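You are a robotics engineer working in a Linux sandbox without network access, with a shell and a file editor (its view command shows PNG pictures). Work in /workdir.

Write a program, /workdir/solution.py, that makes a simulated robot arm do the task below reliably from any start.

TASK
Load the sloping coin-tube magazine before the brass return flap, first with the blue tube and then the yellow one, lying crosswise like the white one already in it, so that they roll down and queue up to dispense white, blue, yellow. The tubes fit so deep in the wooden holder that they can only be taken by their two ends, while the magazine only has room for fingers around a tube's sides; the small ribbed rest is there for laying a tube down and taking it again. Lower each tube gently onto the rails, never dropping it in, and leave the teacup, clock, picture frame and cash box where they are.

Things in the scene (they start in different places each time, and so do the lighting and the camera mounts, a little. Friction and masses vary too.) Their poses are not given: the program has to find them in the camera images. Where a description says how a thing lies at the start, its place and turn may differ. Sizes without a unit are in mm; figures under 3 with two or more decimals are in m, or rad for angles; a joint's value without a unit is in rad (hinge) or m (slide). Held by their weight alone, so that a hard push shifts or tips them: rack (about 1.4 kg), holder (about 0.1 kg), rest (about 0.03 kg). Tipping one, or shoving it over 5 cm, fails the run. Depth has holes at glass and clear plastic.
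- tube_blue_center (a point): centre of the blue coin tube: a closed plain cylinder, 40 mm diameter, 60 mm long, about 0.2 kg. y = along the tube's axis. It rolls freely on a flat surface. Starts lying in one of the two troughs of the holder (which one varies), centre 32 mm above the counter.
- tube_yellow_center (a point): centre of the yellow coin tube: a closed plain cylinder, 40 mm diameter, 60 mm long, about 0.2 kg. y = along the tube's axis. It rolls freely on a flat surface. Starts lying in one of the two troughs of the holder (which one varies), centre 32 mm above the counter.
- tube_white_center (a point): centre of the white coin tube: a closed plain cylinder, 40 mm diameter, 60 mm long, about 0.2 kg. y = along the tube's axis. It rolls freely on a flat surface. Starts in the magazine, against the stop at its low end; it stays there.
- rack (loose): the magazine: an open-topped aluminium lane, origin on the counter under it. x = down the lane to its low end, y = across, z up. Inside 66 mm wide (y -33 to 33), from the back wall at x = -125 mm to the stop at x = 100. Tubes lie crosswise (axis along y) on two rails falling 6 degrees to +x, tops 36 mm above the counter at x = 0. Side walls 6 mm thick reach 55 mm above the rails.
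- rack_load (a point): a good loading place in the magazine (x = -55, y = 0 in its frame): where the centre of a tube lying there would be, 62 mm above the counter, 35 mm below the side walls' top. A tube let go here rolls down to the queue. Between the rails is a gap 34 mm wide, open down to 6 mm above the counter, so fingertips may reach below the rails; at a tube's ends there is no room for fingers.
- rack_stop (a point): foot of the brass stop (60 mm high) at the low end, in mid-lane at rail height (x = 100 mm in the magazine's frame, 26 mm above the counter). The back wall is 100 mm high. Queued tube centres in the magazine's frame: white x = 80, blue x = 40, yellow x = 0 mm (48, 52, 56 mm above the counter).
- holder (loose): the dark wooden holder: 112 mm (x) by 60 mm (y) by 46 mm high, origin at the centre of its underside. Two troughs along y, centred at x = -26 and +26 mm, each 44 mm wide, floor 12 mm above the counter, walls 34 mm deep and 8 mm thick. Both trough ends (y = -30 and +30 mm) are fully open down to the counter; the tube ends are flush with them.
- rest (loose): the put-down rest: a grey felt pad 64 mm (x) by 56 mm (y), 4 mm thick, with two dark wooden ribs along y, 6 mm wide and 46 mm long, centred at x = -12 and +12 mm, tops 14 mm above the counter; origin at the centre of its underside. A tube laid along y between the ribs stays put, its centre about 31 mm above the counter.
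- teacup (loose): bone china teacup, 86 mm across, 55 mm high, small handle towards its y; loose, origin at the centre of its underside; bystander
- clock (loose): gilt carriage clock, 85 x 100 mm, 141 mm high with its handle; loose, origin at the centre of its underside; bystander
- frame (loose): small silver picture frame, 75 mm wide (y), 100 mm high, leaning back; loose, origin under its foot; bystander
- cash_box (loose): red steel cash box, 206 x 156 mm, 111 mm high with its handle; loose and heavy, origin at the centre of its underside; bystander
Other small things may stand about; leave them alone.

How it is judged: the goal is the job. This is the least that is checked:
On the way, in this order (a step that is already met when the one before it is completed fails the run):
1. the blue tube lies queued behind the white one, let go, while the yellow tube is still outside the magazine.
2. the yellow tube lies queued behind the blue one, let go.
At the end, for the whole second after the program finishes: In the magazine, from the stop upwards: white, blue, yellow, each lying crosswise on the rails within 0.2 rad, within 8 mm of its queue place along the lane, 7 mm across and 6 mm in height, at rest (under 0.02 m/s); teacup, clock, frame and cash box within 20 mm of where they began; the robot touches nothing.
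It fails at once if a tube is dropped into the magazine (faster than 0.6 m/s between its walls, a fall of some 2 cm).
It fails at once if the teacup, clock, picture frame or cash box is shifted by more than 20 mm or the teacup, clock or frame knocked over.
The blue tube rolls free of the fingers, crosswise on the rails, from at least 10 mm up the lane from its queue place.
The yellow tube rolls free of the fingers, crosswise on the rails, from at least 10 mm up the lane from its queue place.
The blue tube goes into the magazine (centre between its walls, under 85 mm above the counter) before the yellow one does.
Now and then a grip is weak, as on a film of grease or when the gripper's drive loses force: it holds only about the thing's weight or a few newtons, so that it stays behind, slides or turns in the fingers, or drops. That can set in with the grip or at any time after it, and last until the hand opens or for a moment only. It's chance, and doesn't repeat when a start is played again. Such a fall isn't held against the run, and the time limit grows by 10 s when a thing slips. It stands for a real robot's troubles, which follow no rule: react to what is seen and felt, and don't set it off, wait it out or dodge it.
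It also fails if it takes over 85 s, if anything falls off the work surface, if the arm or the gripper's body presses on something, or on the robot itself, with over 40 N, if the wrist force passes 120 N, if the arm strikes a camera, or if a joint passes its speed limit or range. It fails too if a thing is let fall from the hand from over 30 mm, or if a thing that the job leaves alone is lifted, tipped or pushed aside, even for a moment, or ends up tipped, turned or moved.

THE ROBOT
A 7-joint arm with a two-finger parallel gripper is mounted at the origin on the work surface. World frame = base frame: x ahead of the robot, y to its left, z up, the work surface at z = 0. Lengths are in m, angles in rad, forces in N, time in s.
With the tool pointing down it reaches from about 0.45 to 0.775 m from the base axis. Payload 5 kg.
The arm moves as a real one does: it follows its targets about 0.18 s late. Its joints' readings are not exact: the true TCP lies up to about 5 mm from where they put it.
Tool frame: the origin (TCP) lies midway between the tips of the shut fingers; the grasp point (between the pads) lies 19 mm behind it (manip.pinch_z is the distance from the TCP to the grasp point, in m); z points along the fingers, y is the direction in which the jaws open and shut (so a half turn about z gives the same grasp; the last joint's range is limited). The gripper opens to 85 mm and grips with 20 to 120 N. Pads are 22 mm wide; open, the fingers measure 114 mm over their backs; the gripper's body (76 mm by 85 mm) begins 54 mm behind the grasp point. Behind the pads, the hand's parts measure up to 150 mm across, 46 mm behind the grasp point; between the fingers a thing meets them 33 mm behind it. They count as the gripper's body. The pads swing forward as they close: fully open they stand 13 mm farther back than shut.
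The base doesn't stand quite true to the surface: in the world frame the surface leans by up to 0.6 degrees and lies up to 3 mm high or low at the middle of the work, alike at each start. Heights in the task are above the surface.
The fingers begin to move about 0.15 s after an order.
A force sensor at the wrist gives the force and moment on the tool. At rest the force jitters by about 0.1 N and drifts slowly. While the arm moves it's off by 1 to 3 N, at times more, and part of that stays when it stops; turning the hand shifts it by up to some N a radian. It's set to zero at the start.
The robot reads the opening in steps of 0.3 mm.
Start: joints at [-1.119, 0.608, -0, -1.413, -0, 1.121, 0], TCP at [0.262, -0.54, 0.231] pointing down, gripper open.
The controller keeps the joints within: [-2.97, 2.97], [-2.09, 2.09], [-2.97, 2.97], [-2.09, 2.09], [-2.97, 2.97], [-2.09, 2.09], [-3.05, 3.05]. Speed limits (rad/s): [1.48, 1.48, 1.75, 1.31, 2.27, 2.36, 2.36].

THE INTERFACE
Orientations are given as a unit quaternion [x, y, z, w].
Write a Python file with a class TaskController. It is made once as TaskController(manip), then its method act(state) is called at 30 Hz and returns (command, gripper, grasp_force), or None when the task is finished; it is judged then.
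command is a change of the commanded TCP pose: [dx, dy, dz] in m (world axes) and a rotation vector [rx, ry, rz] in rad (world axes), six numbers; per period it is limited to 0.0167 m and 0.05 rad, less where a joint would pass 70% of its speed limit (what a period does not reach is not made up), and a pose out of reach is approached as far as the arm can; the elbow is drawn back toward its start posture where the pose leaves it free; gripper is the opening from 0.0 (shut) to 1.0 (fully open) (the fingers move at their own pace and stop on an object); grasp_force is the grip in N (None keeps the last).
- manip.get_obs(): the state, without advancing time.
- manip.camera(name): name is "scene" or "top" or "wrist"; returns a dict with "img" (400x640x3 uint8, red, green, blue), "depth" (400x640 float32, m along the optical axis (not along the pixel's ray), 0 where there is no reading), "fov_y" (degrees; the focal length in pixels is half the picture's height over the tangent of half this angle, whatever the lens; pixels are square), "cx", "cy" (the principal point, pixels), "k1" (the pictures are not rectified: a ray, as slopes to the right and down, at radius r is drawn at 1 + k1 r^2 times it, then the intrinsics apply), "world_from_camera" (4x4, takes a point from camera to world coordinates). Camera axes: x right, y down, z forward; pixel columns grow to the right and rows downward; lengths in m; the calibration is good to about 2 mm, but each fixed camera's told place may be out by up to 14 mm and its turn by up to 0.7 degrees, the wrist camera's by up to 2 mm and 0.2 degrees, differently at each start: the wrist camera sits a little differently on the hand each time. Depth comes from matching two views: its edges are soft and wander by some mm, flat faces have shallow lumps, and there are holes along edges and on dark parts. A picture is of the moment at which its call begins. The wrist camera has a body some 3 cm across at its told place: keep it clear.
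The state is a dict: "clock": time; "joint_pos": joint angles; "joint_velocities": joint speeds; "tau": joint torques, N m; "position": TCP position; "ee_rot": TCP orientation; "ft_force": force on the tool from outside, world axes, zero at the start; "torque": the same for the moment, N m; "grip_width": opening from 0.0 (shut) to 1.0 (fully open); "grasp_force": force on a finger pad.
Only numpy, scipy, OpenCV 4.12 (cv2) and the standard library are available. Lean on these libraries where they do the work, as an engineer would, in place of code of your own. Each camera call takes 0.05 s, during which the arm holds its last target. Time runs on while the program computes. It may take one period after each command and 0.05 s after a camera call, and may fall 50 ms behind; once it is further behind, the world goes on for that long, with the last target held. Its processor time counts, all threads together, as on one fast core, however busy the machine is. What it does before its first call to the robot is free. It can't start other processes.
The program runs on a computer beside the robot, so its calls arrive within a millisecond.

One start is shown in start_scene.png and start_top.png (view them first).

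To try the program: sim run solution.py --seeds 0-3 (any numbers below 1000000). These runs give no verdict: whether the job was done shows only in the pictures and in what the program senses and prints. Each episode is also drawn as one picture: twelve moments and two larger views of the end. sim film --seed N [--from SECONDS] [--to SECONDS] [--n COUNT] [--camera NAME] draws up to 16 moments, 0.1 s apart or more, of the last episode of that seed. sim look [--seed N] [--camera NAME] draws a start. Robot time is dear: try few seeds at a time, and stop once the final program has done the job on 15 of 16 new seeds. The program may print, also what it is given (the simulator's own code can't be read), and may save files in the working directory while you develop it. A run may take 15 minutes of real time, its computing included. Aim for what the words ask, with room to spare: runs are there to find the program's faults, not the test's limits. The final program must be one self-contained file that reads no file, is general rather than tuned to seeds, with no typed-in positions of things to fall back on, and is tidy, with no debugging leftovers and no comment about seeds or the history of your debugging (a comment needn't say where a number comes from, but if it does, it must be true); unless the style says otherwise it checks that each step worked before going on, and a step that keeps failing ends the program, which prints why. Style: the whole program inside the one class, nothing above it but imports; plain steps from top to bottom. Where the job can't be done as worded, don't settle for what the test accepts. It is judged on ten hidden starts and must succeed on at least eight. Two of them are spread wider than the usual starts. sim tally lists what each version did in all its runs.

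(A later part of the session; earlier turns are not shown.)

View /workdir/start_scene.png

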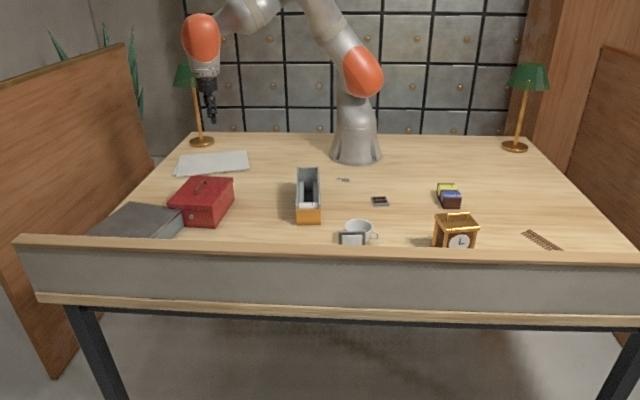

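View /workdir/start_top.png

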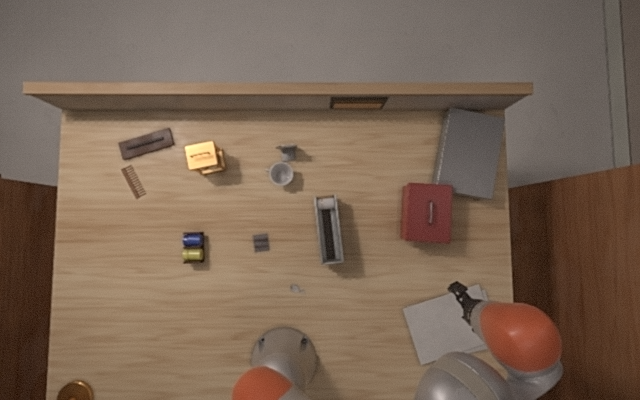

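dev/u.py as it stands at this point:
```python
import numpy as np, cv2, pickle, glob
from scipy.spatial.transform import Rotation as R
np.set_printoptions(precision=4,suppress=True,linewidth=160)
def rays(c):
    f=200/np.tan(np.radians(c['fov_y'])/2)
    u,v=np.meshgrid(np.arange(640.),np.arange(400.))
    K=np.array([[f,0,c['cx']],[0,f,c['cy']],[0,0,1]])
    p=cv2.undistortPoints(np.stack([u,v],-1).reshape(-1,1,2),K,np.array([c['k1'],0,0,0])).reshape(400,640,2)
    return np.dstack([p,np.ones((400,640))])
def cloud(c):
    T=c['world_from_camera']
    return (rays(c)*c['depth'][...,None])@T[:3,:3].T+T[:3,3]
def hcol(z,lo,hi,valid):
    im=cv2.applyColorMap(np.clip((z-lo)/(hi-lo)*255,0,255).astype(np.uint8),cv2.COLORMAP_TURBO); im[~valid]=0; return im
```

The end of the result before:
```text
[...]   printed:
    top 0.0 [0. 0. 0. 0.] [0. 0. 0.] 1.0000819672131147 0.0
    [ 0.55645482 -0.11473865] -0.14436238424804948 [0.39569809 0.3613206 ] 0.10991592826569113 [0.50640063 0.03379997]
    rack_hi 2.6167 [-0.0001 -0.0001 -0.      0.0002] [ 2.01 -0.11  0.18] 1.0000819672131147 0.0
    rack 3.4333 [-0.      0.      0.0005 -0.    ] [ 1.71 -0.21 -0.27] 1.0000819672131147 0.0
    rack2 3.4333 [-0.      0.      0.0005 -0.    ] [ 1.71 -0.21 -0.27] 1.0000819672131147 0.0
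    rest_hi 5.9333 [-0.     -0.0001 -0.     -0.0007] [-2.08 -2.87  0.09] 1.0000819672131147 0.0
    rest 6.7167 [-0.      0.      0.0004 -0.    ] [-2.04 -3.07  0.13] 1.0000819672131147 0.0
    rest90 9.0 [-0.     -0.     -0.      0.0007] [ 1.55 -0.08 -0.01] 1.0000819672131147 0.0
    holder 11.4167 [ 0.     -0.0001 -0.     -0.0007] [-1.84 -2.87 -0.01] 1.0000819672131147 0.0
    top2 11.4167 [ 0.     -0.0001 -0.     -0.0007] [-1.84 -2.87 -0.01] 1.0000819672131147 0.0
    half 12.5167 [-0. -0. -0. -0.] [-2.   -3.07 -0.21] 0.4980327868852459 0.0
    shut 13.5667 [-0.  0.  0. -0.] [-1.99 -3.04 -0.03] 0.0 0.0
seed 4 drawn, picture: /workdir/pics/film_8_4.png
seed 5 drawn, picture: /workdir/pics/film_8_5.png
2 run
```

```bash
cd /workdir/dev; cat > v3.py <<'E'
from u import *
f=sorted(glob.glob('../data/survey_*'))
S,L=pickle.load(open(f[0],'rb'))
rows=[]
for k,hi in (('rack_hi',.11),('rack',.11),('rest_hi',.02),('rest',.02),('holder',.06)):
    c=S[k][0];P=cloud(c)
    rows.append(np.hstack([c['img'][...,::-1],hcol(P[...,2],-.005,hi,c['depth']>0)]))
cv2.imwrite('../m.png',np.vstack(rows[:3]));
rows.append(np.hstack([S['half'][0]['img'][...,::-1],S['shut'][0]['img'][...,::-1]]))
cv2.imwrite('../m2.png',np.vstack(rows[3:]))
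for st,t,o in L[70:100]+L[-62:-10:2]: print(round(st['clock'],3),st['position'],t,o,round(st['grip_width'],3),st['ft_force'].round(2),st['torque'].round(3))
E
python3 v3.py
```

View /workdir/m.png

View /workdir/m2.png

```text
2.383 [ 0.5159 -0.1107  0.23  ] [ 0.5169 -0.109   0.23   -1.7152] 1.0 1.0 [ 2.02 -0.16  0.17] [ 0.005 -0.153 -0.046]
2.417 [ 0.5162 -0.1102  0.23  ] [ 0.5169 -0.109   0.23   -1.7152] 1.0 1.0 [ 1.75 -0.52  0.07] [ 0.007 -0.144 -0.045]
2.45 [ 0.5164 -0.1098  0.23  ] [ 0.5169 -0.109   0.23   -1.7152] 1.0 1.0 [ 1.89 -0.2   0.2 ] [ 0.005 -0.138 -0.027]
2.483 [ 0.5165 -0.1096  0.23  ] [ 0.5169 -0.109   0.23   -1.7152] 1.0 1.0 [ 2.06 -0.25 -0.02] [ 0.005 -0.146 -0.045]
2.517 [ 0.5166 -0.1094  0.23  ] [ 0.5169 -0.109   0.23   -1.7152] 1.0 1.0 [ 2.   -0.11  0.21] [ 0.001 -0.132 -0.041]
2.55 [ 0.5167 -0.1093  0.23  ] [ 0.5169 -0.109   0.23   -1.7152] 1.0 1.0 [ 1.96 -0.01  0.12] [-0.    -0.115 -0.048]
2.583 [ 0.5168 -0.1092  0.23  ] [ 0.5169 -0.109   0.23   -1.7152] 1.0 1.0 [ 1.99 -0.07  0.33] [ 0.002 -0.113 -0.034]
2.617 [ 0.5168 -0.1091  0.23  ] [ 0.5169 -0.109   0.2281 -1.7152] 1.0 1.0 [ 2.01 -0.11  0.18] [-0.004 -0.115 -0.047]
2.7 [ 0.5168 -0.109   0.23  ] [ 0.5169 -0.109   0.223  -1.7152] 1.0 1.0 [ 1.96 -0.2   0.03] [-0.021 -0.126 -0.046]
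2.733 [ 0.5169 -0.109   0.2299] [ 0.5169 -0.109   0.2154 -1.7152] 1.0 1.0 [ 1.96 -0.2   0.65] [-0.014 -0.128 -0.04 ]
2.767 [ 0.5169 -0.109   0.2296] [ 0.5169 -0.109   0.206  -1.7152] 1.0 1.0 [ 2.16 -0.48  1.57] [-0.013 -0.114 -0.034]
2.8 [ 0.517  -0.109   0.2283] [ 0.5169 -0.109   0.1954 -1.7152] 1.0 1.0 [ 2.32 -0.02  2.59] [-0.002 -0.131 -0.044]
2.833 [ 0.5171 -0.1091  0.2257] [ 0.5169 -0.109   0.1846 -1.7152] 1.0 1.0 [ 2.27 -0.45  2.97] [ 0.019 -0.124 -0.042]
2.867 [ 0.5172 -0.1091  0.2216] [ 0.5169 -0.109   0.174  -1.7152] 1.0 1.0 [0.91 0.32 2.11] [-0.014 -0.121 -0.039]
2.9 [ 0.5173 -0.1091  0.2159] [ 0.5169 -0.109   0.1646 -1.7152] 1.0 1.0 [ 2.97 -0.42  2.46] [-0.003 -0.134 -0.033]
2.933 [ 0.5175 -0.1091  0.2089] [ 0.5169 -0.109   0.157  -1.7152] 1.0 1.0 [ 4.   -1.2   1.97] [-0.008 -0.131 -0.045]
2.967 [ 0.5175 -0.1091  0.2008] [ 0.5169 -0.109   0.1519 -1.7152] 1.0 1.0 [ 3.71 -1.33  2.12] [-0.01  -0.142 -0.038]
3.0 [ 0.5175 -0.1091  0.1922] [ 0.5169 -0.109   0.15   -1.7152] 1.0 1.0 [ 2.57 -2.06  0.97] [-0.002 -0.137 -0.032]
3.033 [ 0.5175 -0.1091  0.1836] [ 0.5169 -0.109   0.15   -1.7152] 1.0 1.0 [ 3.91 -0.87 -1.36] [-0.005 -0.12  -0.029]
3.067 [ 0.5174 -0.1091  0.1756] [ 0.5169 -0.109   0.15   -1.7152] 1.0 1.0 [ 1.76 -0.65 -2.58] [-0.    -0.122 -0.04 ]
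3.1 [ 0.5172 -0.1091  0.1687] [ 0.5169 -0.109   0.15   -1.7152] 1.0 1.0 [ 1.55 -0.18 -2.3 ] [-0.004 -0.13  -0.051]
3.133 [ 0.517  -0.109   0.1634] [ 0.5169 -0.109   0.15   -1.7152] 1.0 1.0 [ 1.88 -1.33 -2.07] [-0.01  -0.138 -0.034]
3.167 [ 0.5169 -0.109   0.1594] [ 0.5169 -0.109   0.15   -1.7152] 1.0 1.0 [ 2.23 -0.91 -1.55] [ 0.001 -0.116 -0.041]
3.2 [ 0.5169 -0.109   0.1566] [ 0.5169 -0.109   0.15   -1.7152] 1.0 1.0 [ 2.87 -0.76 -0.35] [-0.003 -0.138 -0.024]
3.233 [ 0.5169 -0.109   0.1546] [ 0.5169 -0.109   0.15   -1.7152] 1.0 1.0 [ 2.6  -0.19 -0.47] [-0.012 -0.143 -0.042]
3.267 [ 0.5168 -0.109   0.1532] [ 0.5169 -0.109   0.15   -1.7152] 1.0 1.0 [1.35 0.16 0.03] [ 0.001 -0.11  -0.024]
3.3 [ 0.5168 -0.109   0.1522] [ 0.5169 -0.109   0.15   -1.7152] 1.0 1.0 [ 1.7  -0.11  0.55] [ 0.01  -0.122 -0.031]
3.333 [ 0.5168 -0.109   0.1515] [ 0.5169 -0.109   0.15   -1.7152] 1.0 1.0 [ 1.67 -0.28  0.23] [-0.007 -0.13  -0.033]
3.367 [ 0.5168 -0.109   0.151 ] [ 0.5169 -0.109   0.15   -1.7152] 1.0 1.0 [2.01 0.18 0.09] [ 0.011 -0.113 -0.037]
3.4 [ 0.5168 -0.109   0.1507] [ 0.5169 -0.109   0.15   -1.7152] 1.0 1.0 [ 1.82 -0.23 -0.25] [-0.015 -0.121 -0.041]
11.35 [0.3958 0.3611 0.12  ] [0.3957 0.3613 0.12   0.1099] 1.0 1.0 [-1.77 -3.03 -0.05] [-0.186  0.094  0.133]
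11.417 [0.3957 0.3612 0.12  ] [0.3957 0.3613 0.12   0.1099] 0.5 1.0 [-1.84 -2.87 -0.01] [-0.183  0.1    0.135]
11.583 [0.3957 0.3613 0.12  ] [0.3957 0.3613 0.12   0.1099] 0.5 1.0 [-1.76 -3.   -0.11] [-0.192  0.099  0.134]
11.65 [0.3957 0.3613 0.12  ] [0.3957 0.3613 0.12   0.1099] 0.5 1.0 [-1.62 -3.04 -0.04] [-0.183  0.108  0.14 ]
11.717 [0.3957 0.3613 0.12  ] [0.3957 0.3613 0.12   0.1099] 0.5 0.936 [-1.96 -3.11  0.08] [-0.192  0.12   0.14 ]
11.783 [0.3957 0.3613 0.12  ] [0.3957 0.3613 0.12   0.1099] 0.5 0.831 [-1.99 -3.04 -0.18] [-0.186  0.103  0.137]
11.85 [0.3957 0.3613 0.12  ] [0.3957 0.3613 0.12   0.1099] 0.5 0.719 [-1.95 -3.04  0.04] [-0.186  0.103  0.146]
11.917 [0.3957 0.3613 0.12  ] [0.3957 0.3613 0.12   0.1099] 0.5 0.602 [-1.95 -3.24 -0.12] [-0.185  0.106  0.144]
11.983 [0.3957 0.3613 0.12  ] [0.3957 0.3613 0.12   0.1099] 0.5 0.506 [-1.94 -3.04 -0.14] [-0.181  0.11   0.14 ]
12.05 [0.3957 0.3613 0.12  ] [0.3957 0.3613 0.12   0.1099] 0.5 0.502 [-1.9  -2.98  0.02] [-0.184  0.109  0.14 ]
12.117 [0.3957 0.3613 0.12  ] [0.3957 0.3613 0.12   0.1099] 0.5 0.498 [-1.69 -3.01  0.01] [-0.176  0.111  0.137]
12.183 [0.3957 0.3613 0.12  ] [0.3957 0.3613 0.12   0.1099] 0.5 0.498 [-1.82 -3.11 -0.02] [-0.185  0.104  0.154]
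12.25 [0.3957 0.3613 0.12  ] [0.3957 0.3613 0.12   0.1099] 0.5 0.498 [-1.82 -2.98 -0.11] [-0.195  0.101  0.144]
12.317 [0.3957 0.3613 0.12  ] [0.3957 0.3613 0.12   0.1099] 0.5 0.498 [-1.94 -2.96 -0.13] [-0.184  0.106  0.139]
12.383 [0.3957 0.3613 0.12  ] [0.3957 0.3613 0.12   0.1099] 0.5 0.498 [-1.93 -3.12  0.11] [-0.187  0.116  0.135]
12.45 [0.3957 0.3613 0.12  ] [0.3957 0.3613 0.12   0.1099] 0.5 0.498 [-1.84 -3.12 -0.17] [-0.176  0.113  0.143]
12.517 [0.3957 0.3613 0.12  ] [0.3957 0.3613 0.12   0.1099] 0 0.498 [-2.   -3.07 -0.21] [-0.193  0.112  0.136]
12.633 [0.3957 0.3613 0.12  ] [0.3957 0.3613 0.12   0.1099] 0 0.498 [-1.89 -3.01 -0.07] [-0.19   0.112  0.145]
12.7 [0.3957 0.3613 0.12  ] [0.3957 0.3613 0.12   0.1099] 0 0.498 [-1.91 -2.99 -0.11] [-0.182  0.111  0.143]
12.767 [0.3957 0.3613 0.12  ] [0.3957 0.3613 0.12   0.1099] 0 0.43 [-1.99 -3.2  -0.01] [-0.185  0.108  0.146]
12.833 [0.3957 0.3613 0.12  ] [0.3957 0.3613 0.12   0.1099] 0 0.313 [-1.86 -3.01 -0.19] [-0.189  0.111  0.157]
12.9 [0.3957 0.3613 0.12  ] [0.3957 0.3613 0.12   0.1099] 0 0.197 [-2.06 -2.97 -0.1 ] [-0.182  0.108  0.145]
12.967 [0.3957 0.3613 0.12  ] [0.3957 0.3613 0.12   0.1099] 0 0.08 [-1.96 -3.04 -0.12] [-0.197  0.117  0.142]
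13.033 [0.3957 0.3613 0.12  ] [0.3957 0.3613 0.12   0.1099] 0 0.004 [-1.9  -3.16 -0.17] [-0.17   0.117  0.136]
13.1 [0.3957 0.3613 0.12  ] [0.3957 0.3613 0.12   0.1099] 0 0.0 [-2.03 -2.9  -0.13] [-0.191  0.117  0.141]
13.167 [0.3957 0.3613 0.12  ] [0.3957 0.3613 0.12   0.1099] 0 0.0 [-1.93 -2.98 -0.09] [-0.184  0.111  0.145]
```

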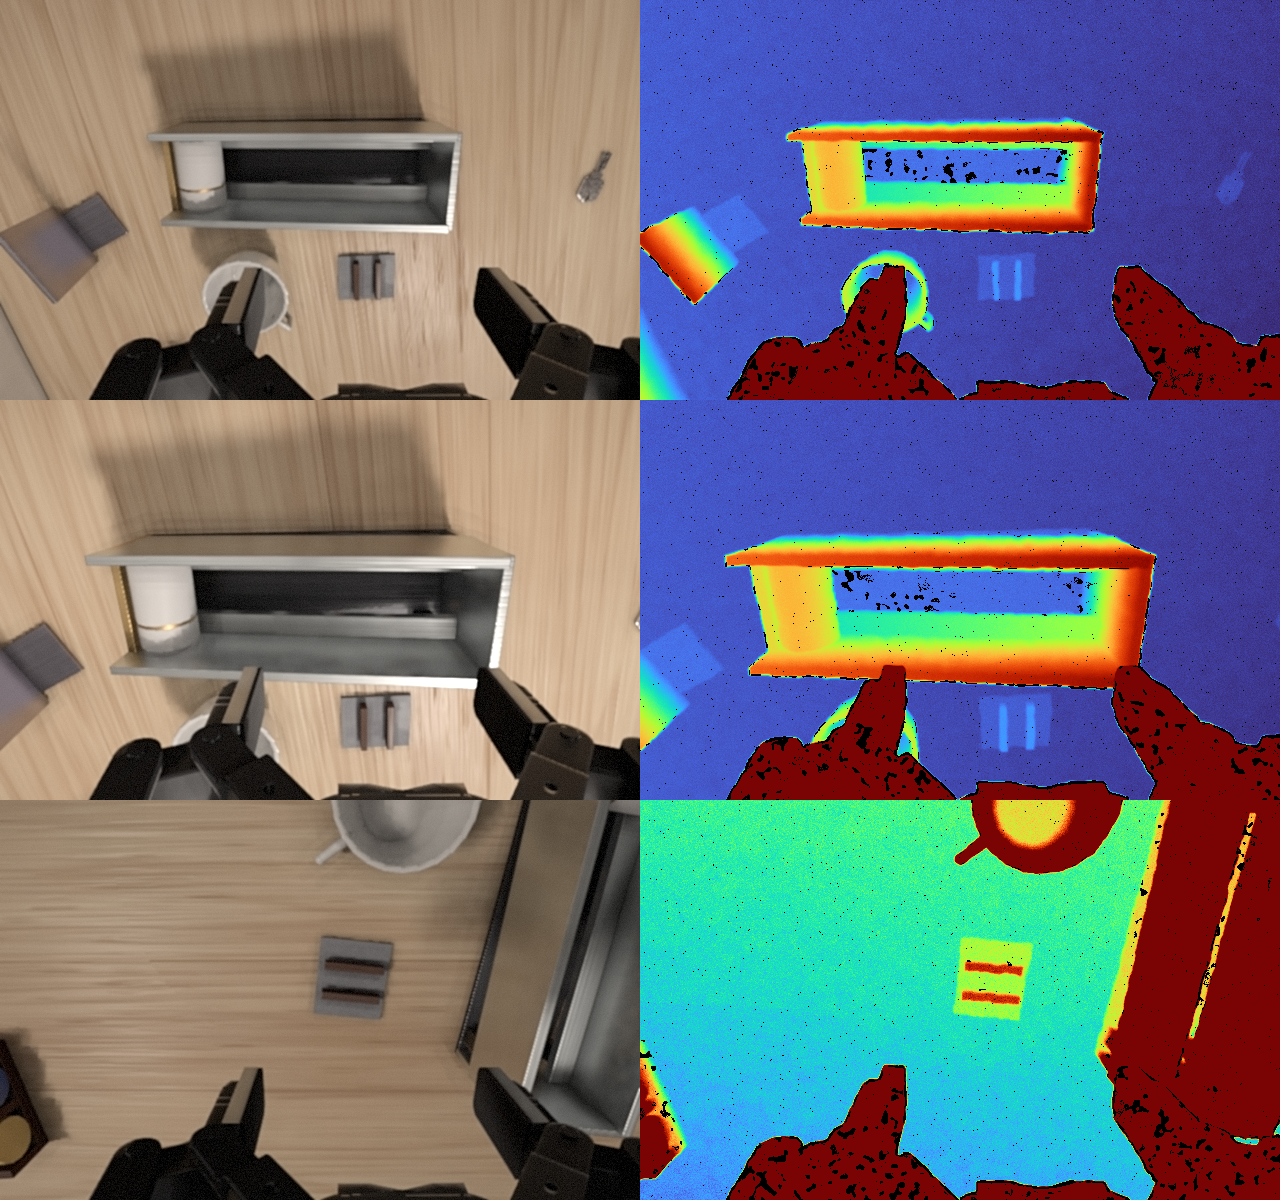

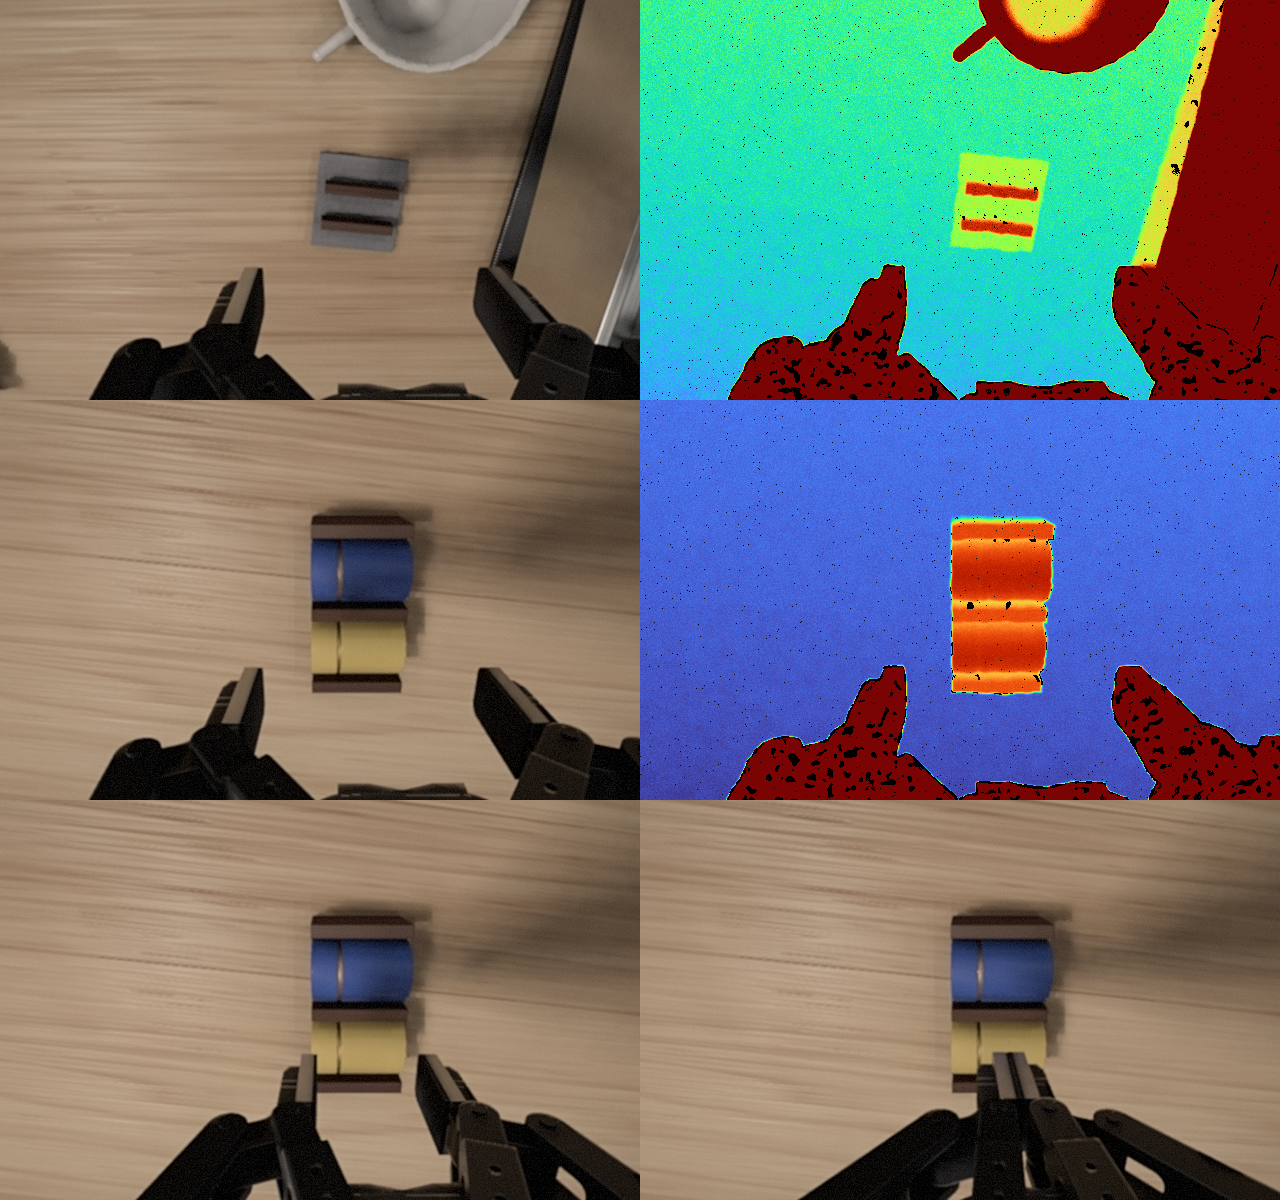

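```bash
cd /workdir/dev; python3 -c "import matplotlib; print(matplotlib.__version__)"; cat > v4.py <<'E'
from u import *
from scipy.optimize import least_squares
import time
def box(q,c,h):
    d=np.abs(q-c)-h
    return np.linalg.norm(np.maximum(d,0),axis=1)+np.minimum(d.max(1),0)
def rack(q):
    s=q.copy(); s[:,1]=abs(s[:,1]); b=box(s,[-.128,0,.05],[.003,.039,.05]); s[:,2]+=.1051*s[:,0]
    return np.minimum.reduce([b,box(s,[-.0125,.036,.041],[.1185,.003,.05]),box(s,[-.0125,.025,.016],[.1125,.008,.02])])
def rest(q):
    s=q.copy(); s[:,0]=abs(s[:,0])
    return np.minimum(box(s,[0,0,0],[.032,.028,.004]),box(s,[.012,0,.007],[.003,.023,.007]))
def loc(P,p):
    c,s=np.cos(p[3]),np.sin(p[3]); return (P-p[:3])@np.array([[c,-s,0],[s,c,0],[0,0,1]])
def plane(c,P):
    p=P[(c['depth']>0)&(abs(P[...,2])<.02)][::7]; A=np.c_[p[:,:2],np.ones(len(p))]; w=np.array([0,0,np.median(p[:,2])])
    for t in (.008,.003,.002):
        k=abs(A@w-p[:,2])<t; w=np.linalg.lstsq(A[k],p[k,2],rcond=None)[0]
    return w
def scat(a,b,sc,W=800,H=500,z0=0):
    im=np.full((H,W,3),255,np.uint8)
    for k in range(-200,200,10):
        cv2.line(im,(int(W/2+k*sc),0),(int(W/2+k*sc),H),(255,200,200) if k else (0,0,255)); cv2.line(im,(0,int(H-20-(k-z0)*sc)),(W,int(H-20-(k-z0)*sc)),(255,200,200))
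    u=(W/2+a*1000*sc).astype(int);v=(H-20-(b*1000-z0)*sc).astype(int);k=(u>=0)&(u<W)&(v>=0)&(v<H); im[v[k],u[k]]=0; return im
ims=[]
for f,g1,g2 in zip(sorted(glob.glob('../data/survey_*')),([.565,-.116,0,-.144],[.605,-.172,0,-.255]),([.506,.034,0,0],[.478,-.01,0,.2])):
    S,L=pickle.load(open(f,'rb'))
    for k,fn,g,lo,ext in (('rack_hi',rack,g1,.02,(.15,.06)),('rack',rack,g1,.02,(.15,.06)),('rack2',rack,g1,.02,(.15,.06)),('rack',rest,g2,.002,(.055,.05)),('rest_hi',rest,g2,.002,(.055,.05)),('rest',rest,g2,.002,(.055,.05)),('rest90',rest,g2,.002,(.055,.05))):
        c=S[k][0];P=cloud(c);w=plane(c,P);P=P[c['depth']>0];P[:,2]-=P[:,:2]@w[:2]+w[2]
        p=np.array(g,float); t=time.time()
        for sc in (.005,.001):
            q=loc(P,p); Q=P[(abs(q[:,0])<ext[0])&(abs(q[:,1])<ext[1])&(q[:,2]>lo)&(q[:,2]<(.105 if fn is rack else .02))]; Q=Q[::len(Q)//2000+1]
            p=least_squares(lambda p:fn(loc(Q,p)),p,loss='cauchy',f_scale=sc).x
        print(k,fn.__name__,w,w@[p[0],p[1],1],p,np.mean(abs(fn(loc(Q,p)))<.0015).round(2),round(time.time()-t,2))
        q=loc(P,p)
        if len(ims)<6:
          if k=='rack' and fn is rack:
            m=abs(q[:,0]+.03)<.07; ims.append(scat(q[m,1],q[m,2]+.1051*q[m,0],5))
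            m=abs(q[:,1])<.04; ims.append(scat(q[m,0],q[m,2],3))
          if k in('rest','rest90'):
            m=abs(q[:,1])<.02; ims.append(scat(q[m,0],q[m,2],10,H=250))
            m=abs(abs(q[:,0])-.012)<.003; ims.append(scat(q[m,1],q[m,2],10,H=250))
cv2.imwrite('../m.png',np.vstack([np.hstack(ims[i:i+2]) for i in (0,2,4)]))
E
python3 v4.py
```

View /workdir/m.png

```text
rack_hi rack [ 0.0102 -0.0032 -0.0019] 0.004262136669741931 [ 0.5626 -0.1168  0.     -0.1284] 0.78 0.14
rack rack [ 0.0106 -0.0026 -0.002 ] 0.0042189112180111695 [ 0.5625 -0.1167  0.     -0.1284] 0.81 0.13
rack2 rack [ 0.0105 -0.0026 -0.002 ] 0.004227978614489688 [ 0.5625 -0.1167  0.     -0.1284] 0.81 0.13
rack rest [ 0.0106 -0.0026 -0.002 ] 0.0032368582775715755 [ 0.505   0.029  -0.0002 -0.0965] 0.93 0.1
rest_hi rest [ 0.0134 -0.0037 -0.0032] 0.0035357559050038664 [ 0.5077  0.0277  0.     -0.0937] 0.95 0.14
rest rest [ 0.0131 -0.003  -0.0031] 0.003478771580721438 [ 0.5079  0.0282  0.     -0.1029] 0.96 0.14
rest90 rest [ 0.0105 -0.0009 -0.002 ] 0.0033075251403369386 [ 0.5052  0.0306  0.     -0.1033] 0.98 0.09
rack_hi rack [ 0.0115 -0.0021 -0.0033] 0.004027131565240798 [ 0.6047 -0.1731  0.0001 -0.2487] 0.77 0.11
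rack rack [ 0.0118 -0.0017 -0.0034] 0.004047424111419631 [ 0.6045 -0.1731  0.0002 -0.2486] 0.81 0.1
rack2 rack [ 0.0118 -0.0018 -0.0034] 0.004050499525568156 [ 0.6044 -0.1731  0.0002 -0.2479] 0.82 0.11
rack rest [ 0.0118 -0.0017 -0.0034] 0.0023758220806625137 [ 0.4852 -0.0146 -0.0001  0.2868] 0.92 0.12
rest_hi rest [ 0.0117 -0.0028 -0.0035] 0.0022929524403150453 [ 0.4861 -0.0162  0.0001  0.3098] 0.95 0.09
rest rest [ 0.0118 -0.0021 -0.0034] 0.0023108493200361515 [ 0.4863 -0.0156 -0.      0.3091] 0.96 0.09
rest90 rest [ 0.0116  0.0003 -0.0035] 0.0021650640189002294 [ 0.4857 -0.0134  0.      0.3127] 0.97 0.09
Traceback (most recent call last):
  File "<string>", line 1, in <module>
    import matplotlib; print(matplotlib.__version__)
    ^^^^^^^^^^^^^^^^^
ModuleNotFoundError: No module named 'matplotlib'
```

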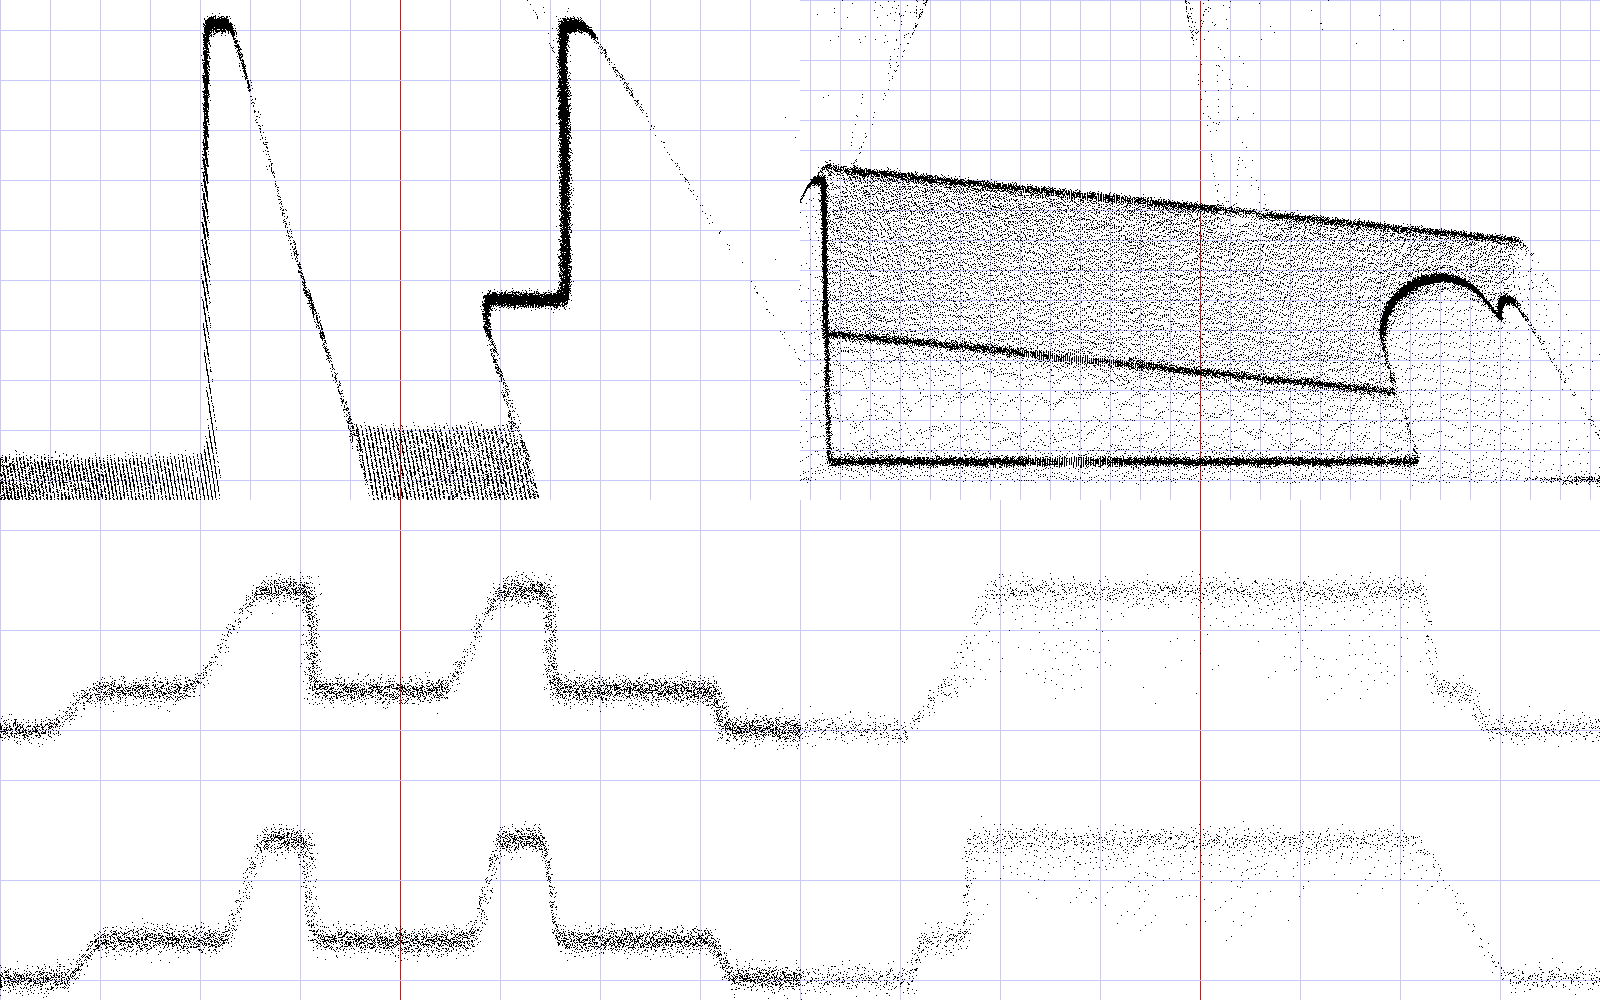

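```bash
cd /workdir/dev; cat > v5.py <<'E'
from u import *
rows=[]
cs=[pickle.load(open(f,'rb'))['top'] for f in sorted(glob.glob('../data/start_*'))]
for f in sorted(glob.glob('../data/survey_*')):
    S,L=pickle.load(open(f,'rb')); cs+= [S['holder'][0],S['rack'][0]]
for i,c in enumerate(cs):
    P=cloud(c); m=(c['depth']>0)&(abs(P[...,2])<.015)&(P[...,0]>.3)&(P[...,0]<.85)&(abs(P[...,1])<.5)
    im=cv2.blur(c['img'],(3,3)).astype(np.float32)+4; t=np.median(im[m],0); l=np.log(im/t)
    print(t)
    a=l[...,2]-l[...,1]; b=l[...,1]-l[...,0]; o=np.ones_like(m)
    r=np.hstack([c['img'][...,::-1],hcol(a,-.75,.75,o),hcol(b,-.2,.2,o)]) if i>5 else np.hstack([x[130:290,150:420] for x in (c['img'][...,::-1],hcol(a,-.75,.75,o),hcol(b,-.2,.2,o))])
    rows.append(cv2.resize(r,(810,160 if i<6 else 169)))
    y=(a<-.2)&(b>.02)&(P[...,2]>.02)&(P[...,2]<.07); bl=(a>.5)&(P[...,2]>.02)
    print(i,y.sum(),np.percentile(a[y],[5,50,95]) if y.any() else 0,np.percentile(b[y],[5,50,95]) if y.any() else 0,bl.sum(),(np.median(a[bl]),np.median(b[bl])) if bl.any() else 0)
cv2.imwrite('../m.png',cv2.resize(np.vstack(rows),None,fx=1.3,fy=1.3))
E
python3 v5.py
```

View /workdir/m.png

```text
[167. 141. 112.]
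0 0 0 0 137 (np.float32(0.5880107), np.float32(0.23822677))
[154. 130. 103.]
1 0 0 0 151 (np.float32(0.5995561), np.float32(0.2015065))
[173. 149. 115.]
2 83 [-0.2929 -0.2538 -0.208 ] [0.0265 0.05   0.0679] 159 (np.float32(0.6122935), np.float32(0.24720106))
[172. 145. 116.]
3 105 [-0.3222 -0.2587 -0.2029] [0.0227 0.0509 0.0665] 156 (np.float32(0.5748826), np.float32(0.23006693))
[157. 133. 103.]
4 0 0 0 145 (np.float32(0.6262991), np.float32(0.24000472))
[152. 127. 102.]
5 52 [-0.2834 -0.2353 -0.2032] [0.0216 0.0298 0.0386] 146 (np.float32(0.6035476), np.float32(0.2538014))
[160. 135. 109.]
6 539 [-0.2491 -0.2257 -0.2043] [0.0202 0.0215 0.0256] 5874 (np.float32(0.6981729), np.float32(0.37283993))
[199. 169. 139.]
7 0 0 0 0 0
[168. 146. 117.]
8 0 0 0 3296 (np.float32(0.57663596), np.float32(0.23720717))
[182. 158. 128.]
9 0 0 0 0 0
```

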